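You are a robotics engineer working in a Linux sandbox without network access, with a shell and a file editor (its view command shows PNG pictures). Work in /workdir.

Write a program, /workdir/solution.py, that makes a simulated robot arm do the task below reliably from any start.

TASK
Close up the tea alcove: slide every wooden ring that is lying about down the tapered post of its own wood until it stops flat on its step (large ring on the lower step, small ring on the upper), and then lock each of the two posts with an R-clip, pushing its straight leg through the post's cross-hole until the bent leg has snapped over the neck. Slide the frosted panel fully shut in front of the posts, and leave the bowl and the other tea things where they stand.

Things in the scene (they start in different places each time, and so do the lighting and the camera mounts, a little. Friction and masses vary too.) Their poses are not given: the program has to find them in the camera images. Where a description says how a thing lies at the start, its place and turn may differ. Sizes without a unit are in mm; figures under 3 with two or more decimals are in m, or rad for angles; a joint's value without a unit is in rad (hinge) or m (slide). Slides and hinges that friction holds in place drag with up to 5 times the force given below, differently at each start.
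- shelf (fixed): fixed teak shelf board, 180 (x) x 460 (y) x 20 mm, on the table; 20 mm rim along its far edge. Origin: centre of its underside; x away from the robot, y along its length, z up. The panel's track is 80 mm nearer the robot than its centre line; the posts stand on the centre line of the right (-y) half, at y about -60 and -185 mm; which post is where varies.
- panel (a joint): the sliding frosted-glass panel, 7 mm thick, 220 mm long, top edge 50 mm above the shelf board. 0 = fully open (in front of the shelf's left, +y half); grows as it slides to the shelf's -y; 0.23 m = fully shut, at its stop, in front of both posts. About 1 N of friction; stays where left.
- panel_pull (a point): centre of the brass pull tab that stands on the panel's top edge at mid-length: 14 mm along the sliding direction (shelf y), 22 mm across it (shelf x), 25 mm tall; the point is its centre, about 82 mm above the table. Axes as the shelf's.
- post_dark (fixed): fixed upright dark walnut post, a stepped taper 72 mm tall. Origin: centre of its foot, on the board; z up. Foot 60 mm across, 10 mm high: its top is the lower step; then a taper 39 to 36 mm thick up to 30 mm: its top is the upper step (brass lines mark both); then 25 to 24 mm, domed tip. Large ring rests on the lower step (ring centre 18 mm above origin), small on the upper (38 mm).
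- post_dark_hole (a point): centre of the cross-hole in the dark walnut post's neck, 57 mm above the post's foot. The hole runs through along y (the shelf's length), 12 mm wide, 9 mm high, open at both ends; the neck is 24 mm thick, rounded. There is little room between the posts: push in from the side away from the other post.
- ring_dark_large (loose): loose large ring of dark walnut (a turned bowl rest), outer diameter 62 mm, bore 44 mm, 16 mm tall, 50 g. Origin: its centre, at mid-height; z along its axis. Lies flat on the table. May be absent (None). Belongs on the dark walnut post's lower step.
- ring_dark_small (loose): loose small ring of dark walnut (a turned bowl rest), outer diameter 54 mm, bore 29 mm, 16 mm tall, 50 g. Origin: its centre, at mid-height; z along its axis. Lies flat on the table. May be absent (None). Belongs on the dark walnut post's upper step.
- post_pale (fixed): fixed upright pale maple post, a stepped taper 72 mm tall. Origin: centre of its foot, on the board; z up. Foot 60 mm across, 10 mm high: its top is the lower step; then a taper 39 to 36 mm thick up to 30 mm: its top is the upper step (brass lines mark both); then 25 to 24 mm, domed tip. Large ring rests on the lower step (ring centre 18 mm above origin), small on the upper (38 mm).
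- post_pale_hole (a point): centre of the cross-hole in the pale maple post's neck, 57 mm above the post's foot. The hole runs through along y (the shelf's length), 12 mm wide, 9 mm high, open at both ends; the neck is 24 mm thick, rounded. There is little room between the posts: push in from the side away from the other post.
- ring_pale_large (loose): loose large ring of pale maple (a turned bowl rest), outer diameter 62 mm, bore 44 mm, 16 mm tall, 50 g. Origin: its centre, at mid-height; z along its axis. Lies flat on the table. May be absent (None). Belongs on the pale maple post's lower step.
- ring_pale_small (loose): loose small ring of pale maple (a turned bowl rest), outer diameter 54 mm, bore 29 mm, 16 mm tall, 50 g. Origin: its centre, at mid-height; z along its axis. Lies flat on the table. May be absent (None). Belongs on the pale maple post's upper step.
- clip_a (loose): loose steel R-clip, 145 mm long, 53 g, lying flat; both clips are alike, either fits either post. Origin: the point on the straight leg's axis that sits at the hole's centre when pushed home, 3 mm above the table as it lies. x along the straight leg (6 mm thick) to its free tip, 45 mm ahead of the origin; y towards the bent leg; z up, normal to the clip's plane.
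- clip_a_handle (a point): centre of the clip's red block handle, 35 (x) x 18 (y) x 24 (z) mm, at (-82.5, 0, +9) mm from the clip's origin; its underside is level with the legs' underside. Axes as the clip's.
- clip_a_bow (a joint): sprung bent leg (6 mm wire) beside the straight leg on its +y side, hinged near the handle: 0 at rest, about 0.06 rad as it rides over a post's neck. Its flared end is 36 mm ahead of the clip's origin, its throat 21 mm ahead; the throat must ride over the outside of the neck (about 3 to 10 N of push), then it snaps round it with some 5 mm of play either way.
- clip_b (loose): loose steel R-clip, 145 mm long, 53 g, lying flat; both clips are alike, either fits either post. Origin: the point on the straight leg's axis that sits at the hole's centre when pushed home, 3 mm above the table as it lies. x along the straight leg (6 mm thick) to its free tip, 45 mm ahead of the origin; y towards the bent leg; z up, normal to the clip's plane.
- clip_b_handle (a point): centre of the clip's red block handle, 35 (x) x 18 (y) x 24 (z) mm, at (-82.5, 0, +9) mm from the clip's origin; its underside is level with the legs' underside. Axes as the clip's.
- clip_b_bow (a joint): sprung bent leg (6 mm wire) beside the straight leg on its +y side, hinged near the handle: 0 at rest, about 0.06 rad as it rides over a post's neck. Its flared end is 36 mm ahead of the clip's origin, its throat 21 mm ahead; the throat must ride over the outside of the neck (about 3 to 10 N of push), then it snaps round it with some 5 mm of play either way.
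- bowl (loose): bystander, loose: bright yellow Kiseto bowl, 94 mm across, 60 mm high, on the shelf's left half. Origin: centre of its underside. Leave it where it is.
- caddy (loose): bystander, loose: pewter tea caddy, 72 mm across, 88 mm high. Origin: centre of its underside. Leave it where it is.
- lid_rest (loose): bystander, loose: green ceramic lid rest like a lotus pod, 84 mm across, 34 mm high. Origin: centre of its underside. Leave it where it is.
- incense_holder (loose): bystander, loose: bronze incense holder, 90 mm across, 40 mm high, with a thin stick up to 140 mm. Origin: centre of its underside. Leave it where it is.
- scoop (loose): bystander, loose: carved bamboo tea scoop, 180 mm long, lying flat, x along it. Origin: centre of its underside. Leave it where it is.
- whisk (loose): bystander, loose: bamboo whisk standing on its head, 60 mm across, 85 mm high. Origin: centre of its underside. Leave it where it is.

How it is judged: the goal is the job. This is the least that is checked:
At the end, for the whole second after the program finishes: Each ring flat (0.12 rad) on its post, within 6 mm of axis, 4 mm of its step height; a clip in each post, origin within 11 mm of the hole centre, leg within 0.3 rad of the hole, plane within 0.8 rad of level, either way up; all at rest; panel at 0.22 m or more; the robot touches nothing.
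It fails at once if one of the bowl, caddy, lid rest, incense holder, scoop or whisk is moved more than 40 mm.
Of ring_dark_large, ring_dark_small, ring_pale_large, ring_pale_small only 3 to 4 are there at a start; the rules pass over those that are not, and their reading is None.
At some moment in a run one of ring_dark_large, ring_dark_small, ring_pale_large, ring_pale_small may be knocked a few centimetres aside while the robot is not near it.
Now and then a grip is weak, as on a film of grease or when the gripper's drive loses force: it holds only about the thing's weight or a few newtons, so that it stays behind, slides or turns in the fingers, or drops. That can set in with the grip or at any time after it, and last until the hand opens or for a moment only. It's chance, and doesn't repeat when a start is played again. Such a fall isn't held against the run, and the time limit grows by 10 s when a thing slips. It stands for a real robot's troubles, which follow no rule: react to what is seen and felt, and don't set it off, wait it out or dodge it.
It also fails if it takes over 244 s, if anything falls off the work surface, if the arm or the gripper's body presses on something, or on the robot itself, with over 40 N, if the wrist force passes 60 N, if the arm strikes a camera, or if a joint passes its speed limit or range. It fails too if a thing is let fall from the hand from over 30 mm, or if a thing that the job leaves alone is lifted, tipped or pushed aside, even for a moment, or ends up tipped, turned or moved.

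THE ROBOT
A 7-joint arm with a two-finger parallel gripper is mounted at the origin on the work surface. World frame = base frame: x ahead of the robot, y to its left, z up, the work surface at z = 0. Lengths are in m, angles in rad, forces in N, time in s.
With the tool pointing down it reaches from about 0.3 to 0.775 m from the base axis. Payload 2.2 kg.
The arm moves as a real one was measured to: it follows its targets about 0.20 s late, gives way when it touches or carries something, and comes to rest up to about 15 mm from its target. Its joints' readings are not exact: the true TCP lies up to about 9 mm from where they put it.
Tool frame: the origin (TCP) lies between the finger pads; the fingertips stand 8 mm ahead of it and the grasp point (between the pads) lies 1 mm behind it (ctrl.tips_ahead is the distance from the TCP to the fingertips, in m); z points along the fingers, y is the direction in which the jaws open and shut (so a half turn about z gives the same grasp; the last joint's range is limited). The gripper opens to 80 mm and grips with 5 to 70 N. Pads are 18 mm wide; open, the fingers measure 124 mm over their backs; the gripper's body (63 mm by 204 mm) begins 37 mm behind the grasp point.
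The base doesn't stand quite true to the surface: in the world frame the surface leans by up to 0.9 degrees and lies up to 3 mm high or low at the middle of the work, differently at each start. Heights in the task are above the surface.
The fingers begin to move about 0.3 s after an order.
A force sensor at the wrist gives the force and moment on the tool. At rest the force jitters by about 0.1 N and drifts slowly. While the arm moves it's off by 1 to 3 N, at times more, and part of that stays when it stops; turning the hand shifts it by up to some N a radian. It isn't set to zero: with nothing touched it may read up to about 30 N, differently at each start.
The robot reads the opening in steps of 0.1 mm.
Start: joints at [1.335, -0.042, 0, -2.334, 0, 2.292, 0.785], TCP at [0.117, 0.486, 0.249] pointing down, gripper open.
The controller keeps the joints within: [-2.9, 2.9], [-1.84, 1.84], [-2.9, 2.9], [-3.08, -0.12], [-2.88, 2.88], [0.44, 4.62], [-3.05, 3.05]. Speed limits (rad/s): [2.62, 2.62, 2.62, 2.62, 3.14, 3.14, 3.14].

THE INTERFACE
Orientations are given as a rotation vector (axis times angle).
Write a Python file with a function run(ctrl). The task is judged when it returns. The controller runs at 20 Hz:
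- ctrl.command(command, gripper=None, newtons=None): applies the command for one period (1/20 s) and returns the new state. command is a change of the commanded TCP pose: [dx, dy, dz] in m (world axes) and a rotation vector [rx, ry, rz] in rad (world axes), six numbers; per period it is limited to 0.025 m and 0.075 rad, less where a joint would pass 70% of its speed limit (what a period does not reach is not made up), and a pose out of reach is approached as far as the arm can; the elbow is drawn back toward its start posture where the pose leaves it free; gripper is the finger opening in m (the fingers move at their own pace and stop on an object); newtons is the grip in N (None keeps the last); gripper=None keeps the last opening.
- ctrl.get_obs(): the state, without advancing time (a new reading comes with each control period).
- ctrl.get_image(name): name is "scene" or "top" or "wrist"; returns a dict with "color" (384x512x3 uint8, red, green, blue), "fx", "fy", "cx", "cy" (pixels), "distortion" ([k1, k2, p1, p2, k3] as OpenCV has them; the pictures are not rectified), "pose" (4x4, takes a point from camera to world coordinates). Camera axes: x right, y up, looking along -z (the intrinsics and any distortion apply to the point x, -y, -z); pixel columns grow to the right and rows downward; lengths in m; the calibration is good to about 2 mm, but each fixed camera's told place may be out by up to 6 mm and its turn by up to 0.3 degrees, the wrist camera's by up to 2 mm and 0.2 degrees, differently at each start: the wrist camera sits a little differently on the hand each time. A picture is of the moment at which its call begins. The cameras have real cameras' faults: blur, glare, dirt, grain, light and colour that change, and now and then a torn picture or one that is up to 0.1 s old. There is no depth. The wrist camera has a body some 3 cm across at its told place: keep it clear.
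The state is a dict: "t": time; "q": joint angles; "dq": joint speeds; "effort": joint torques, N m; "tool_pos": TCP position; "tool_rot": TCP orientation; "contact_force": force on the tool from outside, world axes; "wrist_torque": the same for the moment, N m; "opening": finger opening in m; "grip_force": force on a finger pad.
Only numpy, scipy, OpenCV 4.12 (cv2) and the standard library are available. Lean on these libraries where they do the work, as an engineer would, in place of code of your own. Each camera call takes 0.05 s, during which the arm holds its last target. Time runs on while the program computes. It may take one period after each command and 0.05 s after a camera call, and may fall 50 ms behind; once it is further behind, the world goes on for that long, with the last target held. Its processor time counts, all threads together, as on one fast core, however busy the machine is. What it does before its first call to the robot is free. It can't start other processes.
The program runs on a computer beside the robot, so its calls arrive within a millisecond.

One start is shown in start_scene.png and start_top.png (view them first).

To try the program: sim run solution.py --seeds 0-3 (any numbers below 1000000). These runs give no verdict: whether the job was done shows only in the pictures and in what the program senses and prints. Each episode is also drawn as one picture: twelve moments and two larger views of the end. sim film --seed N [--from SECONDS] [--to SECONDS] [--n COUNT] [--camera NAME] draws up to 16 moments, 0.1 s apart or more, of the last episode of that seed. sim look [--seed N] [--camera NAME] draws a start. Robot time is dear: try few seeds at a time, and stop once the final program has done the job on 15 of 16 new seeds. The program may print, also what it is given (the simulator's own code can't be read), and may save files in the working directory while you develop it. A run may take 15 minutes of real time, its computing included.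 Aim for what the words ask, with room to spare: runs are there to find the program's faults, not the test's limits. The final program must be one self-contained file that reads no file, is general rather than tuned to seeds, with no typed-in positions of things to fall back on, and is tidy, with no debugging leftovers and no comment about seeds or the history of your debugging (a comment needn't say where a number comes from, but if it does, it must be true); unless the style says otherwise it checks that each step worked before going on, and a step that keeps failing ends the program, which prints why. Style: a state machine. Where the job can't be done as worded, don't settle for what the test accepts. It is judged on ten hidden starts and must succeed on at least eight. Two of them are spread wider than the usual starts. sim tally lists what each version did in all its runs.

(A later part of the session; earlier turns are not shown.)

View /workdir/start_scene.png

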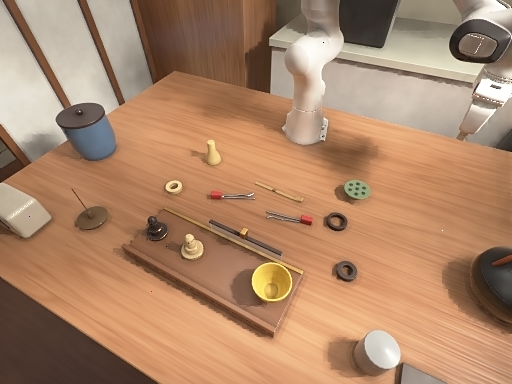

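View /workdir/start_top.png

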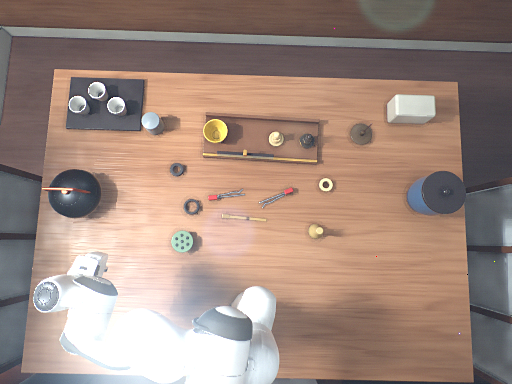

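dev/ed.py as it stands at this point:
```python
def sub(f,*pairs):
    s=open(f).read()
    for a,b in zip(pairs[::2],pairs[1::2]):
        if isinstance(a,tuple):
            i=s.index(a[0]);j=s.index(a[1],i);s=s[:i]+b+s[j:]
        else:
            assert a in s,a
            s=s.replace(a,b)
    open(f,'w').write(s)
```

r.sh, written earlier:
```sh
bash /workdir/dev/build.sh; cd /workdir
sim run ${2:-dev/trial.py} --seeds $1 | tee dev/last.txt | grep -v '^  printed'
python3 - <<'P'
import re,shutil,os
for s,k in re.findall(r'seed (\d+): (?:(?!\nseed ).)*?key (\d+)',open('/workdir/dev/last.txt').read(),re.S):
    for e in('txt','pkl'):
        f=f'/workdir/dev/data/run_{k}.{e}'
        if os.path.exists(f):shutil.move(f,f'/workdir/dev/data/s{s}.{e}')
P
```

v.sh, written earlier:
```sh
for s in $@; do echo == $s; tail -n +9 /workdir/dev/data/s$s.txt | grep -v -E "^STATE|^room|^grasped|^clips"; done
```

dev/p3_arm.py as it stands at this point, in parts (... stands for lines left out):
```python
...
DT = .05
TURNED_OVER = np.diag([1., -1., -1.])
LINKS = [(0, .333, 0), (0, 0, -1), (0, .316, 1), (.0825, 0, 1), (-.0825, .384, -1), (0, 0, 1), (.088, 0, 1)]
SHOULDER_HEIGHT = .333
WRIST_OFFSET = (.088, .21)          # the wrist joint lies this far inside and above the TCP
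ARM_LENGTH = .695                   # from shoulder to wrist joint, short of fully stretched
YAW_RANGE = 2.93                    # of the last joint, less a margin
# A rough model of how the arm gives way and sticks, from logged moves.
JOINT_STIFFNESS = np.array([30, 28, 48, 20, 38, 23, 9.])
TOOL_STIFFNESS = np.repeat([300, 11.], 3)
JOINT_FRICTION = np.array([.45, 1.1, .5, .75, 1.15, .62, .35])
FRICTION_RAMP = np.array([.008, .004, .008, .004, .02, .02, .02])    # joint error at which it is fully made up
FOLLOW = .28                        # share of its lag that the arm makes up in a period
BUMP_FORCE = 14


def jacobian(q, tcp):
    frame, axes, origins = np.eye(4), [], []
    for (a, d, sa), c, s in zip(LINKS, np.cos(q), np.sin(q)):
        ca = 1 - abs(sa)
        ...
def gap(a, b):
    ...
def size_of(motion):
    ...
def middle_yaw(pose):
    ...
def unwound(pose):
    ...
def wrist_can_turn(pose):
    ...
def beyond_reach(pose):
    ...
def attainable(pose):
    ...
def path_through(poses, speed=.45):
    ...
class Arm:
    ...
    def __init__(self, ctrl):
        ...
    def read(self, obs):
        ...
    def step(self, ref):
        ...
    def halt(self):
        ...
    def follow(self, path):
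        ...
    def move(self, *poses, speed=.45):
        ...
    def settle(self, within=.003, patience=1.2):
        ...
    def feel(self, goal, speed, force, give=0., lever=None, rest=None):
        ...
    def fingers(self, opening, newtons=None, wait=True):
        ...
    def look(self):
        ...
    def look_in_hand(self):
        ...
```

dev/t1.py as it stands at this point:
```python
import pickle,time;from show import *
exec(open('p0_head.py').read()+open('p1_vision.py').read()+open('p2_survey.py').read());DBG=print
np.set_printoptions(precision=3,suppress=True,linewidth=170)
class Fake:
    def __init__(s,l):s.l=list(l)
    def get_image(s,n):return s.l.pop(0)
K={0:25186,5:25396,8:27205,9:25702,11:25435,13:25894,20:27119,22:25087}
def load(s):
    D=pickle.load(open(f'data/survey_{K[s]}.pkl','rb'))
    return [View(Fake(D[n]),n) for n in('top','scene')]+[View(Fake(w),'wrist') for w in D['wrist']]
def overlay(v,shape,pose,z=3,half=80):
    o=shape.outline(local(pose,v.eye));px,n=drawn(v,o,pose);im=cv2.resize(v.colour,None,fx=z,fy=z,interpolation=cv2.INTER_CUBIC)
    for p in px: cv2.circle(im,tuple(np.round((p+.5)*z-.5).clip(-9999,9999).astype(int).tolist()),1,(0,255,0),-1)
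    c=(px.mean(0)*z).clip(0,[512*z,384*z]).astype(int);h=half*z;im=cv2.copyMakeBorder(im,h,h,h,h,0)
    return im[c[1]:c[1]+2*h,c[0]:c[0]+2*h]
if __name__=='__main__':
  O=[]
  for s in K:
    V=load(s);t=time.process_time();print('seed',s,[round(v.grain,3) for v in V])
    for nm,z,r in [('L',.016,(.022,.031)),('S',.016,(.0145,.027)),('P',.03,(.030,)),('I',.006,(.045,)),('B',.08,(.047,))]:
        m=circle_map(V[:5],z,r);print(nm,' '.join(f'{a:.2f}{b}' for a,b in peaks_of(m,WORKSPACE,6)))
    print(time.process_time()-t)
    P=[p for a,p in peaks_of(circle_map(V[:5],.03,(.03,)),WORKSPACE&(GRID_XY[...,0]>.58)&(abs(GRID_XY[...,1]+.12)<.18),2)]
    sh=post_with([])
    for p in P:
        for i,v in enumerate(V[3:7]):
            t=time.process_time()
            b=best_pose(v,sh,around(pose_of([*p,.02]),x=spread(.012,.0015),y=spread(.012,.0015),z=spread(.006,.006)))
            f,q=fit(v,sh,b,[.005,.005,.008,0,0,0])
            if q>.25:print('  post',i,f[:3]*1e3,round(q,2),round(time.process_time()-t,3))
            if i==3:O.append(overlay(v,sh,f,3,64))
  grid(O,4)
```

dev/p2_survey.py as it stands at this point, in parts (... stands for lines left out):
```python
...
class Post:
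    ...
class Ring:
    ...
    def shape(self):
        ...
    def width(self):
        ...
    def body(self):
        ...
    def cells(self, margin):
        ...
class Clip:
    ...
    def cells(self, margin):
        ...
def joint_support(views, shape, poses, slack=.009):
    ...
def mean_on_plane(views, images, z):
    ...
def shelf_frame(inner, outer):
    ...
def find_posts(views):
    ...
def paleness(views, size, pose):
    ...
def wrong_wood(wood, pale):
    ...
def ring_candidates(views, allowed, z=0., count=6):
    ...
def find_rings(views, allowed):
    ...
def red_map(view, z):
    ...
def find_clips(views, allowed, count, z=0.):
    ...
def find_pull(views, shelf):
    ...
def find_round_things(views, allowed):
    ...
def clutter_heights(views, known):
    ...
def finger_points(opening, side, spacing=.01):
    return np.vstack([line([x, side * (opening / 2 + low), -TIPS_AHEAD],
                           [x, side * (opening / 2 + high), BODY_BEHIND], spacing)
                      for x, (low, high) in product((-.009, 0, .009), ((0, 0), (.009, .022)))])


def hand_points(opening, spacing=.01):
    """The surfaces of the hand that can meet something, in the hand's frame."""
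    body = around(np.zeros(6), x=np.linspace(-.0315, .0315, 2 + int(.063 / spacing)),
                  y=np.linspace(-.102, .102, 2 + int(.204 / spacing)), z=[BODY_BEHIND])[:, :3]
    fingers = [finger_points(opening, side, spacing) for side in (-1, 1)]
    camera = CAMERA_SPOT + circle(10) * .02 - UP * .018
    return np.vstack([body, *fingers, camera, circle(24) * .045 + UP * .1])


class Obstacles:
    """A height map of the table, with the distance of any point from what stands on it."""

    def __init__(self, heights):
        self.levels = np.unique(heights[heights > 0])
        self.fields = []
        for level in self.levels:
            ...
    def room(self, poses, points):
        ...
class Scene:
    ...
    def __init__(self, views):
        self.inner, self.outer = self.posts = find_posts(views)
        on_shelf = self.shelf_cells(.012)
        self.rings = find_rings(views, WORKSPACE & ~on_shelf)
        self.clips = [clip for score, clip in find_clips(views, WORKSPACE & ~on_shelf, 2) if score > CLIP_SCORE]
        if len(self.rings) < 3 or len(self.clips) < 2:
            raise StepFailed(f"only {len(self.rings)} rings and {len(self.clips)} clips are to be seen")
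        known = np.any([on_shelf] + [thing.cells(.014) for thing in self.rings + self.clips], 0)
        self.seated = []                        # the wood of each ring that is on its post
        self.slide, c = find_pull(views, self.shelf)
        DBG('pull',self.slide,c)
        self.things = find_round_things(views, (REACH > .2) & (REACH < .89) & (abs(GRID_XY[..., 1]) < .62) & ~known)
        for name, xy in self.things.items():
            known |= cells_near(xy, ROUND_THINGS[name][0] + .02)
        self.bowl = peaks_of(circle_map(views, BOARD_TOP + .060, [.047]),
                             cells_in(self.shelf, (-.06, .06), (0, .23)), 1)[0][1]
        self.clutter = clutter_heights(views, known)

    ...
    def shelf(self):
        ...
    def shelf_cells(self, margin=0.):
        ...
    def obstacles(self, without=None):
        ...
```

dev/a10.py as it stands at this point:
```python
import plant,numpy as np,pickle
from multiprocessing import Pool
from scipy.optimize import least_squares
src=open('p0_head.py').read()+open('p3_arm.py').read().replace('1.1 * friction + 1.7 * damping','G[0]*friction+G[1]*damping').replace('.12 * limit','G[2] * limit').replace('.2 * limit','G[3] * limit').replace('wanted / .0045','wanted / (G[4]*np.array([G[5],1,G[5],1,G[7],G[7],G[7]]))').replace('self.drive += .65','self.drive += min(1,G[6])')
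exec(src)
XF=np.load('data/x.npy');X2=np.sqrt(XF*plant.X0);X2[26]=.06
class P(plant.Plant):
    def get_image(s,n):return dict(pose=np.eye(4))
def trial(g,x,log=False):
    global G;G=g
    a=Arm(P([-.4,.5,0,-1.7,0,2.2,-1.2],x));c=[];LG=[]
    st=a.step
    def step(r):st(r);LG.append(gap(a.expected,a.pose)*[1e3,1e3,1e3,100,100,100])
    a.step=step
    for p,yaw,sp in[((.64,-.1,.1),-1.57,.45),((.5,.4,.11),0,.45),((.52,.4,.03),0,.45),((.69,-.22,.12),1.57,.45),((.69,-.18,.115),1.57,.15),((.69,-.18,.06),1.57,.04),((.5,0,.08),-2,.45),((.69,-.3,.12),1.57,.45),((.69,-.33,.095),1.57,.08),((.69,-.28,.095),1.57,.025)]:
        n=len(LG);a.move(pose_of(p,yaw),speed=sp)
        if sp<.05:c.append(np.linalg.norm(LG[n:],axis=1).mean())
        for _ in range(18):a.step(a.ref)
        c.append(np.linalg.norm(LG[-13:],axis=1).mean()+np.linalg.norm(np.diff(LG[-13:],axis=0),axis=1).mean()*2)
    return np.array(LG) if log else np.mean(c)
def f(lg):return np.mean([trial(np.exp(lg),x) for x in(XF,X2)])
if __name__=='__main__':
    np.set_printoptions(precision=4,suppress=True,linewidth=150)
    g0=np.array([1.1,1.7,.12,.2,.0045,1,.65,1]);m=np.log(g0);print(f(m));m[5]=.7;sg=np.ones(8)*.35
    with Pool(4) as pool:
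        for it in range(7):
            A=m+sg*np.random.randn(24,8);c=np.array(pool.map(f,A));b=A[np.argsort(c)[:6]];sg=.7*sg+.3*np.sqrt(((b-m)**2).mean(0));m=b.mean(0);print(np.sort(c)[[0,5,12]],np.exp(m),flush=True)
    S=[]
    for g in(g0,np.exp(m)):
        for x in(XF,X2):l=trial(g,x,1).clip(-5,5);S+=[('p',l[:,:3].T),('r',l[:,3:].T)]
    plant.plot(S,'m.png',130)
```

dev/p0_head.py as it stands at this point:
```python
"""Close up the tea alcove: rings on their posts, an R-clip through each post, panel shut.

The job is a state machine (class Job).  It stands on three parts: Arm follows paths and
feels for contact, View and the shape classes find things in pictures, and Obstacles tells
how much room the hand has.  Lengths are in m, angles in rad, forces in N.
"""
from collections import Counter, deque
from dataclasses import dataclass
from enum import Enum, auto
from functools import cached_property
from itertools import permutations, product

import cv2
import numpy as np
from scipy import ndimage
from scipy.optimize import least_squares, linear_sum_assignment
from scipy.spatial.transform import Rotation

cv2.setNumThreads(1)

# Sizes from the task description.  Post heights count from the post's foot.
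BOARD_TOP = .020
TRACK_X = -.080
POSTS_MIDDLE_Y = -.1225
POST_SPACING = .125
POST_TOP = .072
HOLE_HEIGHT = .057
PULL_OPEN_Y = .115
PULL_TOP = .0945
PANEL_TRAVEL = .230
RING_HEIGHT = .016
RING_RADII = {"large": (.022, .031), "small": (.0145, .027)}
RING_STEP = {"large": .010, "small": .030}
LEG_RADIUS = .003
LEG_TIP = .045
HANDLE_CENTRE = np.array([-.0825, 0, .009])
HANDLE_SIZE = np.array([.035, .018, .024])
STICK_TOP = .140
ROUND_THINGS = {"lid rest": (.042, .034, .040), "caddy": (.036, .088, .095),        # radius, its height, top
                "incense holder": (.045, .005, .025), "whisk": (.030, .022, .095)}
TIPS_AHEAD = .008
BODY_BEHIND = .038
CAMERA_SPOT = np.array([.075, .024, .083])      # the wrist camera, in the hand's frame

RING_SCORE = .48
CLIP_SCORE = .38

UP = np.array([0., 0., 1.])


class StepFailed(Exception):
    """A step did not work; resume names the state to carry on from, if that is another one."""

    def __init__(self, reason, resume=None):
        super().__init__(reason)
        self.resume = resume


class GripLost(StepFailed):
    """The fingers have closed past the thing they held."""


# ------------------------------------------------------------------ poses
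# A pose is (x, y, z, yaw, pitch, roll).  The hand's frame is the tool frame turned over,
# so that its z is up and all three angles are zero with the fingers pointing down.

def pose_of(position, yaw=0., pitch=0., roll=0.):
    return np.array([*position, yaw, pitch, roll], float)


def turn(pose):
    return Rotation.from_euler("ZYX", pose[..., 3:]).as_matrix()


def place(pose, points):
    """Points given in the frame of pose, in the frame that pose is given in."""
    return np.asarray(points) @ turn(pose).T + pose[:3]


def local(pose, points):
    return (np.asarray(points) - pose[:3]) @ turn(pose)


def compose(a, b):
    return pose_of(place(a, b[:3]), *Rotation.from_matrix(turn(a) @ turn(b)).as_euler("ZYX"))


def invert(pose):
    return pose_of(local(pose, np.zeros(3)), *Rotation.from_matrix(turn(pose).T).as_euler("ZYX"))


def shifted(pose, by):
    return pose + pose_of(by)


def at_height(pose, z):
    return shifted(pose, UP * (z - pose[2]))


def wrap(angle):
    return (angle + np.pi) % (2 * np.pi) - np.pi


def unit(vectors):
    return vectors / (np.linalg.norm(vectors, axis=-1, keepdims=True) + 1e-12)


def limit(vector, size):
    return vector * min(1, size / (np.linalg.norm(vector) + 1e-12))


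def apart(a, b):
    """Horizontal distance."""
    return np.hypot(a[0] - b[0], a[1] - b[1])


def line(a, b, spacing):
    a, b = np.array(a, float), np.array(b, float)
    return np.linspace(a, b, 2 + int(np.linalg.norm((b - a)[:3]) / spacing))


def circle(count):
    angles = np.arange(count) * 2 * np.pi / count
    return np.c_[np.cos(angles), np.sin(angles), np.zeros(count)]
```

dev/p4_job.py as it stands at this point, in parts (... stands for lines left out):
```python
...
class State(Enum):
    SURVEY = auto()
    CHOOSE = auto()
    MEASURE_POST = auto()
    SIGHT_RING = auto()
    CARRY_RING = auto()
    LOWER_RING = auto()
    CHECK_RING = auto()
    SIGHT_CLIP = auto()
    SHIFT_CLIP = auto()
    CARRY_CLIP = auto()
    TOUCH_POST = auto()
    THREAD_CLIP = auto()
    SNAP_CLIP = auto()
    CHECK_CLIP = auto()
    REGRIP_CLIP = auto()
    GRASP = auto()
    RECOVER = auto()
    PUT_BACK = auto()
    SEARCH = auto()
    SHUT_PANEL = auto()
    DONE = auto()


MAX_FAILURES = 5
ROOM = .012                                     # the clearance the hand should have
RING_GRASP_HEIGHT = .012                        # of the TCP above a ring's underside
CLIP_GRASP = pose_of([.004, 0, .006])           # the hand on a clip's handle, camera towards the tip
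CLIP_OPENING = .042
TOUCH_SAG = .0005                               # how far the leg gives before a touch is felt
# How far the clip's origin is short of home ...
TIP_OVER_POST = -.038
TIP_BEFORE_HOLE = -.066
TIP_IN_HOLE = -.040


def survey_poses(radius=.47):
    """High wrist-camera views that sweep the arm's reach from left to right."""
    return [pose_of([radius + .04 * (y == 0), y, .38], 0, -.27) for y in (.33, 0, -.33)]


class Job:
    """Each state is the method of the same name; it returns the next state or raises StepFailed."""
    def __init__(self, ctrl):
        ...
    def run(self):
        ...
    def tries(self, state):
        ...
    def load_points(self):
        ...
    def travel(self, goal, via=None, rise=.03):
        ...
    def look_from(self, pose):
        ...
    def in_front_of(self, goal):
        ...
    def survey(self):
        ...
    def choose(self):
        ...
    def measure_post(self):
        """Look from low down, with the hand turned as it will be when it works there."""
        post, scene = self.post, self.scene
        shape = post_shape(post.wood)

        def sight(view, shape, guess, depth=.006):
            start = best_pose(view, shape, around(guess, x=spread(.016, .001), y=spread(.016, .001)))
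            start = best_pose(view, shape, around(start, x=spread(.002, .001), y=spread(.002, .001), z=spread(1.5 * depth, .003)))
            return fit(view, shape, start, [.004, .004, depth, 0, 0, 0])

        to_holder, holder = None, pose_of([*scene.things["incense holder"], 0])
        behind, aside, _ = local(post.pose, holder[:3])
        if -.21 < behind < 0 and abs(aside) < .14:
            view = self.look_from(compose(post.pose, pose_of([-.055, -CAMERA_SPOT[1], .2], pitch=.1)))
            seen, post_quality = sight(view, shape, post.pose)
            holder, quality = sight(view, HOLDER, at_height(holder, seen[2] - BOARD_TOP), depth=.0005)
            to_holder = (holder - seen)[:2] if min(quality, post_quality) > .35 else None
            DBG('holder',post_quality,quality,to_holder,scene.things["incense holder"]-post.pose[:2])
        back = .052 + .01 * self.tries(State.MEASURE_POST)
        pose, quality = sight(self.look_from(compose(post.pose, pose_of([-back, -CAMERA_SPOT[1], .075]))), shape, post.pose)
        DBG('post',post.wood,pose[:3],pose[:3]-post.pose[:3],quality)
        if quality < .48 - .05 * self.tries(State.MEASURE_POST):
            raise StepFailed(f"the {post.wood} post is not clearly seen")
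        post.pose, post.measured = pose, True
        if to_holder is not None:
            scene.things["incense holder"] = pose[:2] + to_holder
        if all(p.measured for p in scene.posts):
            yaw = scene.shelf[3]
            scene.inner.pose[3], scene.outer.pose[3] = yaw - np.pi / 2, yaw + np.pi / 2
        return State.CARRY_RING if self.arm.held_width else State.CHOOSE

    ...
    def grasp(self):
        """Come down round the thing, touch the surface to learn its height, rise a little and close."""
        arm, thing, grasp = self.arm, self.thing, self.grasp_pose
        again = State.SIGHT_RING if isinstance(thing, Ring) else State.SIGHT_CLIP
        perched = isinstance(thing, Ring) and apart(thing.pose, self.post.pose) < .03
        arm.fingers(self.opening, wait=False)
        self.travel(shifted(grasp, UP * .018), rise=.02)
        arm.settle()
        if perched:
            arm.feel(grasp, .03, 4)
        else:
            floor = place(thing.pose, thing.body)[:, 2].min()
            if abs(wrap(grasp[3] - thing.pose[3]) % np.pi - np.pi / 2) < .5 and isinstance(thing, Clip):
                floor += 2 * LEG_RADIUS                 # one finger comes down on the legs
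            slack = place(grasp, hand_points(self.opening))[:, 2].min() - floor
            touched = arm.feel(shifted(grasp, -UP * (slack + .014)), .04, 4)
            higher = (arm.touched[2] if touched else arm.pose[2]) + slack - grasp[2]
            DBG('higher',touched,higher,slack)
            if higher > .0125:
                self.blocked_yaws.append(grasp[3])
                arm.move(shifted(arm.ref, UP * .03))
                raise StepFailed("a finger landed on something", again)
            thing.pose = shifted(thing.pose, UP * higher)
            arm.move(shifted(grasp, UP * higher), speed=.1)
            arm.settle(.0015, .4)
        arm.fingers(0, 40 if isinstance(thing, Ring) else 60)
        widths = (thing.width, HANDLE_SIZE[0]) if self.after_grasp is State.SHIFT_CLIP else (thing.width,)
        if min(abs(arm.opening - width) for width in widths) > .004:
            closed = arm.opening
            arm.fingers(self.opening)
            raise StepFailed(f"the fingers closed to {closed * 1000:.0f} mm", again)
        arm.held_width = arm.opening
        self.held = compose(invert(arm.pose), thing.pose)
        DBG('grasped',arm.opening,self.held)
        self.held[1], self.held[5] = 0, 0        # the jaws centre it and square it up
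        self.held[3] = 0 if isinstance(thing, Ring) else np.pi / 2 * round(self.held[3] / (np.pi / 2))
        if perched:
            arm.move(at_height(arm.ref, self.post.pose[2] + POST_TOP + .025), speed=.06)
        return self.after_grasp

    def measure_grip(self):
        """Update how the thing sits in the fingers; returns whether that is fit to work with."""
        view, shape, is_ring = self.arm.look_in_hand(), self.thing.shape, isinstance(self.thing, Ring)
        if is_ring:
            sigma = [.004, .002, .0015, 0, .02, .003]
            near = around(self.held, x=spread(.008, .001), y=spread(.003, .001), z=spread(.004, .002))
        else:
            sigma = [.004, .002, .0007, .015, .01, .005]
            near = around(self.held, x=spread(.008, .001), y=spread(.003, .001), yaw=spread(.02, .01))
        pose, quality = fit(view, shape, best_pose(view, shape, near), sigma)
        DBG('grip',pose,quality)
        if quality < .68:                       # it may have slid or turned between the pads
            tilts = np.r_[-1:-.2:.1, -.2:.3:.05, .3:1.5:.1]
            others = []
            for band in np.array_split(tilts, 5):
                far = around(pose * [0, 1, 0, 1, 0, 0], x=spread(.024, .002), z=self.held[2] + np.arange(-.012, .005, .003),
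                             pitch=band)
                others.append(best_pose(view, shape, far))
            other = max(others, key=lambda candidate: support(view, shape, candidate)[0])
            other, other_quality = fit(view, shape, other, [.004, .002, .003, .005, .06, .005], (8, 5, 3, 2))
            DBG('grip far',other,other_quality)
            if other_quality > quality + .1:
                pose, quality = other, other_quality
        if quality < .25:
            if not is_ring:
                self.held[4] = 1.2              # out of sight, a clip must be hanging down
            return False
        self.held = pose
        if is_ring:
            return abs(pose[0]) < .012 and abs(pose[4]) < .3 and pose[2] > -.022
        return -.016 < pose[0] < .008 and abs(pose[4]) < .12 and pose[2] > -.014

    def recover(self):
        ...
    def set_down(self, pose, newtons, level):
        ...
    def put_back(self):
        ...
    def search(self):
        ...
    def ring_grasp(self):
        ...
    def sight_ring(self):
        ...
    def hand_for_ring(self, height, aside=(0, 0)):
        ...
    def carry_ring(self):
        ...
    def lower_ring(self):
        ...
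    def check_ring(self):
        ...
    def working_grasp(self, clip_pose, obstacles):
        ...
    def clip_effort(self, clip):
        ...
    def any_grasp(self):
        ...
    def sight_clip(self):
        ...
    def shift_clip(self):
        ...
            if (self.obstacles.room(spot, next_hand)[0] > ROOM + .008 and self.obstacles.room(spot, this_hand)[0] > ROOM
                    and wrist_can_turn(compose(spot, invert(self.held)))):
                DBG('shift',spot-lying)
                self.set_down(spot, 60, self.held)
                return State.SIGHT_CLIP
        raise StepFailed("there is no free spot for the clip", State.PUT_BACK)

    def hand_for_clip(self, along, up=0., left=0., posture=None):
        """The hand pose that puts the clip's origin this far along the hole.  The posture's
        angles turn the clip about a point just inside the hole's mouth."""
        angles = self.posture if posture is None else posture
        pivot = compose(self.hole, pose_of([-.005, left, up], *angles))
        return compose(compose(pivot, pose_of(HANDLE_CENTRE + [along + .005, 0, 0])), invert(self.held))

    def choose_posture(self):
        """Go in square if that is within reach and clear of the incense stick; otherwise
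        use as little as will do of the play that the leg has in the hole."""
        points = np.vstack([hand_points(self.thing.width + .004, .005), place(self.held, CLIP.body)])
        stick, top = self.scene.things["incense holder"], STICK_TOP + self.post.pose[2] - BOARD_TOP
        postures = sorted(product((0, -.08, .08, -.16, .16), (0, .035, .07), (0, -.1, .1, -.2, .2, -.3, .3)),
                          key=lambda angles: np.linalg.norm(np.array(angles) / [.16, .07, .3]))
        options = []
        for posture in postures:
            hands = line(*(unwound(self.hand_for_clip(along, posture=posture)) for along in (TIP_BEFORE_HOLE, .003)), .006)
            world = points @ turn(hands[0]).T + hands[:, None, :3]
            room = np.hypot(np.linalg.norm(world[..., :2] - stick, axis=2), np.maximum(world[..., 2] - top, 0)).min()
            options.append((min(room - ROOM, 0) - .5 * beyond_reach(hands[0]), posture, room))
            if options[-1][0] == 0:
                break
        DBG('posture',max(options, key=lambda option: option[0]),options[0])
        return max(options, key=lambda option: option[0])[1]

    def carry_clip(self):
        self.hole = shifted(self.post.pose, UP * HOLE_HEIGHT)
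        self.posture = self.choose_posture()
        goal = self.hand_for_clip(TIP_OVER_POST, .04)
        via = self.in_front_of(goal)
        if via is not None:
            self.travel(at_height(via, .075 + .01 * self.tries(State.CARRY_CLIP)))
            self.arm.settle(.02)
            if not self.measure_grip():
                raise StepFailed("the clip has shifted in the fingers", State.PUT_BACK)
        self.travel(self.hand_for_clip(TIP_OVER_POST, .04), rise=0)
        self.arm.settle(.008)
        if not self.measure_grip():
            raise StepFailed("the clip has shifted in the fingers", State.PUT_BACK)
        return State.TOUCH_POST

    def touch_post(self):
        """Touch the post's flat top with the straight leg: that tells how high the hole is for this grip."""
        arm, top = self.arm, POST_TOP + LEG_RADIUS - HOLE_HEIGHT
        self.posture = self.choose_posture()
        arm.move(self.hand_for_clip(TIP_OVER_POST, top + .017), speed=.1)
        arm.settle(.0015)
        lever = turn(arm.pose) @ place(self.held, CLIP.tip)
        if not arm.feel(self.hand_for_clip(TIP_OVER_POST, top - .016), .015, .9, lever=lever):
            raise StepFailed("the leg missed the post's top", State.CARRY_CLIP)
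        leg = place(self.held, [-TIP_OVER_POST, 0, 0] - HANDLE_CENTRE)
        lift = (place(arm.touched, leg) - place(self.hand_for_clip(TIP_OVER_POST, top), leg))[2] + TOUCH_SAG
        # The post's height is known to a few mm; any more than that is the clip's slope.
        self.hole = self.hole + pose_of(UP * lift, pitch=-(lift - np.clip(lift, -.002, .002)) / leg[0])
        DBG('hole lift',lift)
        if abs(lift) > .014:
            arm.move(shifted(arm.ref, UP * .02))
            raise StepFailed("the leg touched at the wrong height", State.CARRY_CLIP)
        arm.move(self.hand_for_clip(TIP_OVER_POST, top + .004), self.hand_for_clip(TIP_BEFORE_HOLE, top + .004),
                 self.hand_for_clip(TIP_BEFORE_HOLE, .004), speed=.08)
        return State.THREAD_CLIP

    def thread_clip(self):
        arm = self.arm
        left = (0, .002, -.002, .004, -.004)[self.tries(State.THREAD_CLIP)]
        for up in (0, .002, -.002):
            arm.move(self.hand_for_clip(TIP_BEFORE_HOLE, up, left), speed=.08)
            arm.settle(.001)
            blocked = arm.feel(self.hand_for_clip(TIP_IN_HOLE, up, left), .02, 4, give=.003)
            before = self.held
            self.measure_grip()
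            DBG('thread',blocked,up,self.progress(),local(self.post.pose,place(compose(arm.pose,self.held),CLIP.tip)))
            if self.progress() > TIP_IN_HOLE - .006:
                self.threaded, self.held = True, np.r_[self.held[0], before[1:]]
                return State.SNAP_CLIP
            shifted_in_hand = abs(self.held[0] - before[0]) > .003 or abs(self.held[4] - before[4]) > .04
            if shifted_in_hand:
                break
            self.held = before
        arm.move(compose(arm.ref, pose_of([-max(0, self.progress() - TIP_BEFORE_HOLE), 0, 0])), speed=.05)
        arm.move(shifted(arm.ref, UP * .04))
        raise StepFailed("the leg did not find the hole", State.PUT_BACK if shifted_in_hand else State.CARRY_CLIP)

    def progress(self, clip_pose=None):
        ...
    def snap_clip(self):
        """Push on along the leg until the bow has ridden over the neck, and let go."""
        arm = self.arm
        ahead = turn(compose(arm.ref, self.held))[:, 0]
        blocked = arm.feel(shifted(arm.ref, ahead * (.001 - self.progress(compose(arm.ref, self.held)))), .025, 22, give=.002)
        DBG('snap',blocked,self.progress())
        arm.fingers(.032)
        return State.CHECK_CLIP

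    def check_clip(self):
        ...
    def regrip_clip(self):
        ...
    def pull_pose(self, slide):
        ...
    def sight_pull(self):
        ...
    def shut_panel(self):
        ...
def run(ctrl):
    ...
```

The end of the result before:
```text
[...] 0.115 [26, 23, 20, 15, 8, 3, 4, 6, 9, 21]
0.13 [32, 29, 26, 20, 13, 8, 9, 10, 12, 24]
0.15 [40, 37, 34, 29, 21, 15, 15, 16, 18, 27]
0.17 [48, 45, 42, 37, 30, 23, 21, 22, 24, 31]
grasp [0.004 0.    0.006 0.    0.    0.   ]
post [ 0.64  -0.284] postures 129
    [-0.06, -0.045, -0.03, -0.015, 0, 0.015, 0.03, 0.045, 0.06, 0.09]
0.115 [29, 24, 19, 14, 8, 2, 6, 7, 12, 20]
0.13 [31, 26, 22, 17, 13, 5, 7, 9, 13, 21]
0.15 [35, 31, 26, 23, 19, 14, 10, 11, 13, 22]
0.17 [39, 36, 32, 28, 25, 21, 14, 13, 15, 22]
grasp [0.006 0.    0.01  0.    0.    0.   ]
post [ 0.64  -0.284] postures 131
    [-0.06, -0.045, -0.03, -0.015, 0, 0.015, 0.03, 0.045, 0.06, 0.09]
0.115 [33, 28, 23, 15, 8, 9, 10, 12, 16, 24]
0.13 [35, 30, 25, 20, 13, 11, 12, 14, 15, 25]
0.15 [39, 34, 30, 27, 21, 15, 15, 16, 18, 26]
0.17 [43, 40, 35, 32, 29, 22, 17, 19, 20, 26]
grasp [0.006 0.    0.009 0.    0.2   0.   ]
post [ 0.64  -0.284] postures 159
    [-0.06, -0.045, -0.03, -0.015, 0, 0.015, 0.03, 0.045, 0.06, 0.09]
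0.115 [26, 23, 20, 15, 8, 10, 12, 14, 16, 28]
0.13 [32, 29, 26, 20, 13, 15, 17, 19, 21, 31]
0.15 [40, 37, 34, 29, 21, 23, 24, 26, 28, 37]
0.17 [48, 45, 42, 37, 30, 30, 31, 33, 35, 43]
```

```bash
cd /workdir/dev; export OMP_NUM_THREADS=1 OPENBLAS_NUM_THREADS=1; for s in 17 11; do grep -n -A40 "SIGHT_CLIP" data/s$s.txt | tail -42; done; cat tr.py
```

```text
75-hole lift -0.0036
76-STATE THREAD_CLIP 77.5
77-grip [-0.0061 -0.0003 -0.0058  0.0213  0.0029 -0.0006] 0.7633
78-thread False 0 -0.0403 [ 0.0047 -0.0003  0.0536]
79-STATE SNAP_CLIP 79.8
80-snap False 0.0003
81-STATE CHECK_CLIP 82.1
82-check clip [ 0.0016  0.0029 -0.0008] [ 0.0632 -0.1646 -0.4332] 0.7124
83-STATE CHOOSE 83.7
84:STATE SIGHT_CLIP 83.7
85-clip [ 0.514  -0.0393  0.0172  2.152   0.0006  0.0062] [-0.006   0.0032  0.0052 -0.008   0.0006  0.0062] 0.9181
86-any grasp 0.015 [ 0.     -0.      0.008   1.3708  0.3     0.15  ]
87-STATE GRASP 88.3
88-higher True -0.0034 -0.0017
89-grasped 0.0363 [ 0.0029 -0.001  -0.007  -1.3761 -0.2056  0.2647]
90-STATE SHIFT_CLIP 93.1
91-shift [-0.06  0.04  0.    0.    0.    0.  ]
92:STATE SIGHT_CLIP 95.5
93-clip [ 0.4507 -0.0091  0.016   2.298   0.0023 -0.0073] [-0.0032 -0.0098  0.0022  0.146   0.0023 -0.0073] 0.914
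94-STATE GRASP 98.1
95-higher True 0.0009 0.0102
96-grasped 0.0175 [-0.0028 -0.0005 -0.0056  0.001   0.0006 -0.0015]
97-STATE CARRY_CLIP 101.9
98-posture (-0.009572553456625152, (-0.08, 0, 0), 0.0024274465433748492) (-0.013814955333576177, (0, 0, 0), 0.002249052855589736)
99-grip [-0.      0.002  -0.0057  0.0008 -0.0029 -0.0007] 0.7495
100-grip [-0.0005  0.0025 -0.0058 -0.0084 -0.0015 -0.0002] 0.6862
101-STATE TOUCH_POST 105.7
102-posture (-0.01083629126765194, (-0.16, 0, -0.3), 0.0011637087323480603) (-0.017277530819968686, (0, 0, 0), 0.00034800717011678546)
103-hole lift 0.0111
104-STATE THREAD_CLIP 109.5
105-grip [-0.0004  0.0024 -0.0059  0.0001  0.     -0.0004] 0.6868
106-thread False 0 -0.0392 [0.0052 0.0005 0.0674]
107-STATE SNAP_CLIP 111.8
108-snap False 0.0001
109-STATE CHECK_CLIP 114.7
110-check clip [-0.0033  0.0033  0.0022] [ 0.0166 -0.1651 -0.5052] 0.7694
111-STATE CHOOSE 116.3
112-STATE SHUT_PANEL 116.3
113-pull 0.037 0.398
114-panel True 0.2316
115-pull 0.233 0.3908
116-!! Done after 127.9 s: rings seated, posts locked, panel shut.
72-higher True 0.0004 0.0099
73-grasped 0.0177 [-0.0039  0.0003 -0.0054  0.0696 -0.0005  0.0002]
74-STATE CARRY_CLIP 68.7
75-posture (0.0, (0, 0, 0), 0.2811925917710059) (0.0, (0, 0, 0), 0.2811925917710059)
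76-grip [-0.0025  0.0017 -0.0055  0.0144  0.0062  0.0008] 0.7204
77-grip [-0.0028  0.0015 -0.0056  0.0139  0.0109  0.0014] 0.7301
78-STATE TOUCH_POST 75.5
79-posture (0.0, (0, 0, 0), 0.28119259177100575) (0.0, (0, 0, 0), 0.28119259177100575)
80-hole lift 0.0029
81-STATE THREAD_CLIP 78.4
82-grip [-0.0027  0.0013 -0.0059  0.0163  0.0155  0.0015] 0.7393
83-thread False 0 -0.0407 [ 0.0043 -0.      0.059 ]
84-STATE SNAP_CLIP 80.7
85-snap False 0.0007
86-STATE CHECK_CLIP 83.0
87-check clip [-0.0003  0.003   0.0008] [-0.0117 -0.1653 -0.4233] 0.7639
88-STATE CHOOSE 84.5
89:STATE SIGHT_CLIP 84.5
90-clip [ 0.5305  0.1343  0.0122 -2.7851  0.0009  0.0019] [-0.002   0.0068  0.0002  0.0349  0.0009  0.0019] 0.88
91-STATE GRASP 90.2
92-higher True 0.0009 0.01
93-grasped 0.0177 [-0.0041  0.     -0.0053 -0.0001  0.      0.0001]
94-STATE CARRY_CLIP 94.0
95-posture (0.0, (0, 0, 0), 0.01832102435055958) (0.0, (0, 0, 0), 0.01832102435055958)
96-grip [-0.0015  0.0007 -0.0056  0.0123  0.0014 -0.0003] 0.8388
97-grip [-0.0012  0.0009 -0.0061  0.0061  0.0029 -0.0007] 0.7991
98-STATE TOUCH_POST 98.1
99-posture (0.0, (0, 0, 0), 0.014965235723057002) (0.0, (0, 0, 0), 0.014965235723057002)
100-hole lift 0.0123
101-STATE THREAD_CLIP 100.3
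102-grip [-0.0012  0.0011 -0.0065  0.0031  0.0066 -0.0007] 0.8035
103-thread False 0 -0.04 [ 0.0048 -0.0001  0.0687]
104-STATE SNAP_CLIP 103.6
105-snap False 0.0003
106-STATE CHECK_CLIP 105.9
107-check clip [-0.0029  0.0028  0.0032] [ 0.0505 -0.1742 -0.4387] 0.7767
108-STATE CHOOSE 107.5
109-STATE SHUT_PANEL 107.5
110-pull 0.029 0.3357
111-panel True 0.2294
112-pull 0.231 0.3414
113-!! Done after 119.1 s: rings seated, posts locked, panel shut.
import pickle,sys;from kin import *
F,L,V=pickle.load(open(f'/workdir/dev/data/s{sys.argv[1]}.pkl','rb'));L=[l for l in L if float(sys.argv[2])<=l[0]<=float(sys.argv[3])]
A=lambda k:np.array([l[k] for l in L]);st=[l[1] for l in L]
print([(round(l[0],1),l[1]) for i,l in enumerate(L) if i==0 or st[i-1]!=st[i]])
e=A(4)-A(3);W=A(5)-A(5)[0]
plot([('state',[np.cumsum([0]+[a!=b for a,b in zip(st,st[1:])])]),('z',[A(2)[:,2],A(3)[:,2]]),('y',[A(2)[:,1],A(3)[:,1]]),('err',(e[:,:3]*1e3).T.clip(-10,10)),('rerr',(e[:,3:]*1e3).T.clip(-50,50)),('I',A(9)[:,:3].T*1e3),('F',W[:,:3].T),('M',W[:,3:].T),('open',[A(6)]),('q',A(8)[:,[2,3,4]].T)],'m.png',115)
```

```bash
cd /workdir/dev; export OMP_NUM_THREADS=1 OPENBLAS_NUM_THREADS=1; python3 tr.py 11 97 106.5; grep -h "hole lift" data/s*.txt | tr '\n' ' '
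```

View /workdir/m.png

```text
[(97.0, 'CARRY_CLIP'), (98.1, 'TOUCH_POST'), (100.3, 'THREAD_CLIP'), (103.6, 'SNAP_CLIP'), (106.0, 'CHECK_CLIP')]
hole lift -0.0003 hole lift 0.0009 hole lift 0.0017 hole lift -0.0039 hole lift 0.0029 hole lift 0.0123 hole lift 0.0002 hole lift 0.006 hole lift -0.0036 hole lift 0.0111 hole lift -0.0005 hole lift 0.0001 hole lift 0.0032 hole lift 0.0025 hole lift 0.0028 hole lift 0.0003 hole lift 0.0084 hole lift -0.0016
```

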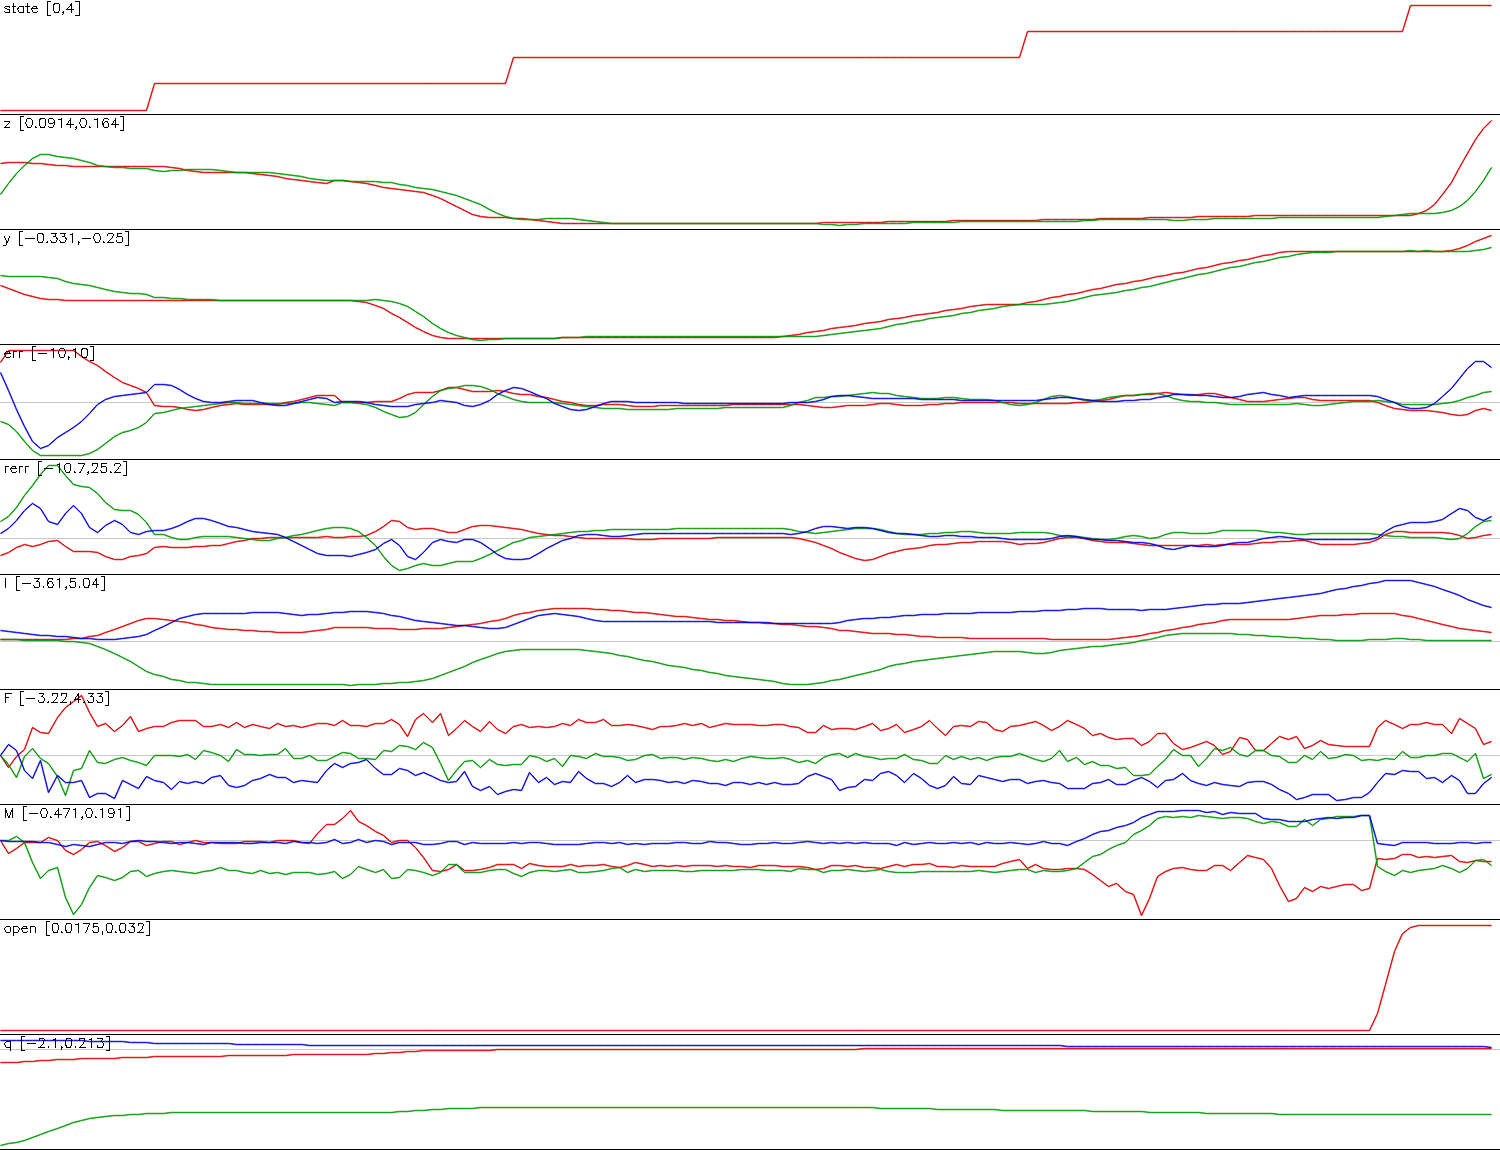

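```bash
cd /workdir/dev; export OMP_NUM_THREADS=1 OPENBLAS_NUM_THREADS=1; mkdir -p v4; cp p?_*.py v4/; python3 - <<'P'
from ed import sub
sub('p3_arm.py','BUMP_FORCE = 14','BUMP_FORCE = 18')
sub('p2_survey.py',
'class Obstacles:','''def room_at_stick(hands, held, stick):
    """The least clearance between a stick's points and a hand that holds a clip, over the hand's poses."""
    points = (stick - hands[:, None, :3]) @ turn(hands)
    x, y, z = np.moveaxis(points, -1, 0)
    backs = HANDLE_SIZE[1] / 2 + np.interp(z, [-TIPS_AHEAD, BODY_BEHIND], FINGER_THICKNESS)
    fingers = np.max([abs(x) - PAD_WIDTH / 2, abs(y) - backs, -TIPS_AHEAD - z], 0)
    body = np.max([abs(x) - BODY_SIZE[0] / 2, abs(y) - BODY_SIZE[1] / 2, BODY_BEHIND - z], 0)
    legs = np.array([.02, 0, 0])
    clip = (abs(local(held, points) - legs) - HANDLE_SIZE / 2 - legs).max(-1)
    return np.min([fingers, body, clip])


class Obstacles:''',
'product((-.009, 0, .009), ((0, 0), (.009, .022)))','product((-PAD_WIDTH / 2, 0, PAD_WIDTH / 2), ((0, 0), FINGER_THICKNESS))',
('    body = around(np.zeros(6), x=np.linspace(-.0315','    fingers = [finger_points'),
'''    x, y = (np.linspace(-size / 2, size / 2, 2 + int(size / spacing)) for size in BODY_SIZE)
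    body = around(np.zeros(6), x=x, y=y, z=[BODY_BEHIND])[:, :3]
''',
"        self.slide, c = find_pull(views, self.shelf)\n        DBG('pull',self.slide,c)\n","        self.slide = find_pull(views, self.shelf)[0]\n")
sub('p0_head.py','BODY_BEHIND = .038\n','''BODY_BEHIND = .038
BODY_SIZE = (.063, .204)
PAD_WIDTH = .018
FINGER_THICKNESS = (.009, .022)                 # at the tip and at the body
''')
sub('p4_job.py',
'pose_of([.004, 0, .006]) ','pose_of([.006, 0, .009]) ',
'TIP_IN_HOLE = -.040\n','''TIP_IN_HOLE = -.040
YAW_PLAY = (.38, .27, .12)                      # how far askew the leg may be before the hole, in it, and home
HOVER = .075                                    # this far above the hole, a clip is clear of the incense stick
''',
'def survey_poses(radius=.47)','def survey_poses(radius)',
'quality < .48 - .05 * self.tries(State.MEASURE_POST)','quality < .38 - .03 * self.tries(State.MEASURE_POST)',
'(slack + .014)), .04, 4)','(slack + .014)), .028, 4)',
'return -.016 < pose[0] < .008 and abs(pose[4]) < .12 and pose[2] > -.014','return -.016 < pose[0] < .008 and abs(pose[4]) < .12 and pose[2] > -.015',
('    def hand_for_clip','    def thread_clip'),'''    def hand_for_clip(self, along, up=0., left=0., posture=None):
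        """The hand pose that puts the clip's origin this far along the hole.  The posture's
        angles turn the clip about the middle of the part of the leg that is in the hole."""
        yaw, pitch, roll = self.posture if posture is None else posture
        play = np.interp(along, [TIP_BEFORE_HOLE, TIP_IN_HOLE, 0], YAW_PLAY)
        middle = np.interp(along, [TIP_BEFORE_HOLE, TIP_IN_HOLE], [-.010, -.002])
        pivot = compose(self.hole, pose_of([middle, left, up], np.clip(yaw, -play, play), pitch, roll))
        return unwound(compose(compose(pivot, pose_of(HANDLE_CENTRE + [along - middle, 0, 0])), invert(self.held)))

    def choose_posture(self):
        """Go in square if that is within reach and clear of the incense stick; otherwise
        use as little as will do of the play that the leg has in the hole."""
        foot = np.r_[self.scene.things["incense holder"], self.post.pose[2] - BOARD_TOP]
        stick = line(foot + UP * .06, foot + UP * STICK_TOP, .004)
        postures = np.array(list(product((0, -.1, .1, -.2, .2, -.29, .29, -.38, .38), (0, .045, .09), spread(.3, .1))))
        awkward = np.linalg.norm(postures / [.25, .08, .3], axis=1)
        options = []
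        for k in np.argsort(awkward):
            before, inside, home = (self.hand_for_clip(along, posture=postures[k])
                                    for along in (TIP_BEFORE_HOLE, TIP_IN_HOLE, .003))
            room = room_at_stick(np.vstack([line(before, inside, .004), line(inside, home, .004)]), self.held, stick)
            stretch = beyond_reach(before)
            lack = max(ROOM - room, 0) + .2 * stretch + 2 * max(stretch - .012, 0)
            options.append((lack + .001 * awkward[k], room, postures[k]))
            if lack == 0:
                break
        _, room, posture = min(options, key=lambda option: option[0])
        DBG('posture',room,posture,options[0],local(self.post.pose,foot))
        if room < 0:
            raise StepFailed("the incense stick leaves the hand no room")
        return posture

    def carry_clip(self):
        self.hole = shifted(self.post.pose, UP * HOLE_HEIGHT)
        self.posture = self.choose_posture()
        via = self.in_front_of(self.hand_for_clip(TIP_OVER_POST))
        if via is not None:
            self.travel(at_height(via, .075 + .01 * self.tries(State.CARRY_CLIP)))
            self.arm.settle(.02)
            if not self.measure_grip():
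                raise StepFailed("the clip has shifted in the fingers", State.PUT_BACK)
        self.travel(self.hand_for_clip(TIP_OVER_POST, HOVER), rise=0)
        self.arm.settle(.008)
        if not self.measure_grip():
            raise StepFailed("the clip has shifted in the fingers", State.PUT_BACK)
        return State.TOUCH_POST

    def touch_post(self):
        """Touch the post's flat top with the straight leg: that tells how high the hole is for this grip."""
        arm, top = self.arm, POST_TOP + LEG_RADIUS - HOLE_HEIGHT
        self.posture = self.choose_posture()
        arm.move(self.hand_for_clip(TIP_OVER_POST, HOVER))
        arm.settle(.005)
        arm.move(self.hand_for_clip(TIP_OVER_POST, top + .020), speed=.08)
        arm.settle(.0015)
        lever = turn(arm.pose) @ place(self.held, CLIP.tip)
        touched = arm.feel(self.hand_for_clip(TIP_OVER_POST, top - .016), .015, .9, lever=lever)
        leg = place(self.held, [-TIP_OVER_POST, 0, 0] - HANDLE_CENTRE)
        lift = (place(arm.touched, leg) - place(self.hand_for_clip(TIP_OVER_POST, top), leg))[2] + TOUCH_SAG
        DBG('hole lift',touched,lift)
        if not touched or abs(lift) > .017:
            arm.move(at_height(arm.ref, self.hole[2] + HOVER + .02), speed=.1)
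            raise StepFailed("the leg did not meet the post's top where it should", State.CARRY_CLIP)
        # A large surprise may be the hand's height or the clip's slope: share it between the two.
        droop = (lift - np.clip(lift, -.002, .002)) / 2
        self.held = self.held + pose_of([0, 0, 0], pitch=droop / leg[0])
        self.hole = shifted(self.hole, UP * (lift - droop))
        arm.move(self.hand_for_clip(TIP_OVER_POST, top + .004), self.hand_for_clip(TIP_BEFORE_HOLE, top + .004),
                 self.hand_for_clip(TIP_BEFORE_HOLE, .004), speed=.08)
        return State.THREAD_CLIP

''',
"        arm.move(shifted(arm.ref, UP * .04))\n        raise StepFailed(\"the leg did not","        arm.move(shifted(arm.ref, UP * HOVER), speed=.1)\n        raise StepFailed(\"the leg did not",
("        ahead = turn(compose(arm.ref, self.held))[:, 0]","        DBG('snap'"),
'''        stroke = self.hand_for_clip(.0015) - self.hand_for_clip(self.progress(compose(arm.ref, self.held)))
        blocked = arm.feel(arm.ref + stroke, .025, 22, give=.002)
''',"blocked = arm.feel(arm.ref + stroke","arm.feel(arm.ref + stroke","DBG('snap',blocked,","DBG('snap',",
"            blocked = arm.feel(self.hand_for_clip(TIP_IN_HOLE","            arm.feel(self.hand_for_clip(TIP_IN_HOLE","DBG('thread',blocked,","DBG('thread',")
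P
bash r.sh 17,20,19; bash v.sh 17 20 19 | grep -E "==|posture|lift|thread|snap|check clip|!!"
```

```text
seed 17: ran (132.42 s, 3.88 s of it while the program computed)
  peaks (forces smoothed over 0.04 s; joint_speed as a share of its limit): {'wrist_N': 12.92, 'joint_speed': 0.59}
    key 26024
    Done after 131.1 s: rings seated, posts locked, panel shut.
seed 20: ran (146.89 s, 3.84 s of it while the program computed)
  peaks (forces smoothed over 0.04 s; joint_speed as a share of its limit): {'wrist_N': 13.3, 'joint_speed': 0.61}
    key 27119
    Done after 145.5 s: rings seated, posts locked, panel shut.
seed 19: ran (144.82 s, 4.08 s of it while the program computed)
  peaks (forces smoothed over 0.04 s; joint_speed as a share of its limit): {'wrist_N': 11.64, 'joint_speed': 0.56}
    key 25671
    73.0 s, CARRY_CLIP: the clip has shifted in the fingers
    Done after 143.5 s: rings seated, posts locked, panel shut.
seed 17 drawn, picture: /workdir/pics/film_52_17.png
seed 19 drawn, picture: /workdir/pics/film_52_19.png
seed 20 drawn, picture: /workdir/pics/film_52_20.png
3 run
== 17
posture 0.271 [0. 0. 0.] (0.0, 0.27101171241816197, array([0., 0., 0.])) [ 0.249  -0.0147 -0.02  ]
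posture 0.271 [0. 0. 0.] (0.0, 0.2710117124181619, array([0., 0., 0.])) [ 0.249  -0.0147 -0.02  ]
hole lift True -0.0027
thread 0 -0.0401 [0.0049 0.0005 0.0543]
snap 0.0008
check clip [0.0019 0.0032 0.001 ] [ 0.061  -0.1758 -0.4648] 0.7088
posture 0.0033 [-0.29   0.045 -0.3  ] (0.022172812831384527, -0.008793219108041862, array([0., 0., 0.])) [-0.1249  0.0147 -0.02  ]
posture 0.0019 [-0.29  0.09 -0.3 ] (0.021493883918796697, -0.007574196934266586, array([0., 0., 0.])) [-0.1249  0.0147 -0.02  ]
hole lift True 0.0025
thread 0 -0.0376 [ 0.0057 -0.0017  0.0581]
snap -0.0001
check clip [-0.0038  0.0032  0.0032] [ 0.0109 -0.1792 -0.4899] 0.7802
!! Done after 131.1 s: rings seated, posts locked, panel shut.
== 20
posture 0.2826 [0. 0. 0.] (0.0, 0.2826414098740415, array([0., 0., 0.])) [ 0.2606 -0.0011 -0.02  ]
posture 0.2826 [0. 0. 0.] (0.0, 0.2826414098740415, array([0., 0., 0.])) [ 0.2606 -0.0011 -0.02  ]
hole lift True 0.0035
thread 0 -0.0405 [ 0.0045 -0.0009  0.0594]
snap 0.0007
check clip [ 0.0012  0.0028 -0.0005] [ 0.0191 -0.1642 -0.4312] 0.7744
posture 0.0139 [-0.29  0.09 -0.3 ] (0.019873450415960153, -0.007873450415960152, array([0., 0., 0.])) [-0.1342  0.0011 -0.02  ]
posture 0.0137 [-0.29  0.09 -0.3 ] (0.019873450415960225, -0.007873450415960225, array([0., 0., 0.])) [-0.1342  0.0011 -0.02  ]
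hole lift True 0.0032
thread 0 -0.0399 [ 0.0033 -0.0017  0.058 ]
snap -0.0
check clip [-0.0018  0.0027 -0.0012] [ 0.0498 -0.1434 -0.4179] 0.7654
!! Done after 145.5 s: rings seated, posts locked, panel shut.
== 19
posture 0.2817 [0. 0. 0.] (0.0, 0.2817125208336843, array([0., 0., 0.])) [ 0.2597  0.0508 -0.02  ]
!! 73.0 s, CARRY_CLIP: the clip has shifted in the fingers
posture 0.2817 [0. 0. 0.] (0.0, 0.28171252083368425, array([0., 0., 0.])) [ 0.2597  0.0508 -0.02  ]
posture 0.2817 [0. 0. 0.] (0.0, 0.2817125208336845, array([0., 0., 0.])) [ 0.2597  0.0508 -0.02  ]
hole lift True -0.0009
thread 0 -0.0407 [0.0043 0.0004 0.0558]
snap 0.001
check clip [0.0019 0.0028 0.0004] [ 0.0618 -0.1932 -0.4619] 0.7368
posture 0.0141 [-0.1  0.  -0.3] (0.01927972080527258, -0.007279720805272581, array([0., 0., 0.])) [-0.1321 -0.0508 -0.02  ]
posture 0.0124 [-0.1    0.045 -0.2  ] (0.01877207376476708, -0.0067720737647670795, array([0., 0., 0.])) [-0.1321 -0.0508 -0.02  ]
hole lift True -0.0014
thread 0 -0.0378 [ 0.007  -0.001   0.0555]
snap 0.0006
check clip [-0.0021  0.0031  0.0011] [ 0.0142 -0.1663 -0.5174] 0.7002
!! Done after 143.5 s: rings seated, posts locked, panel shut.
```

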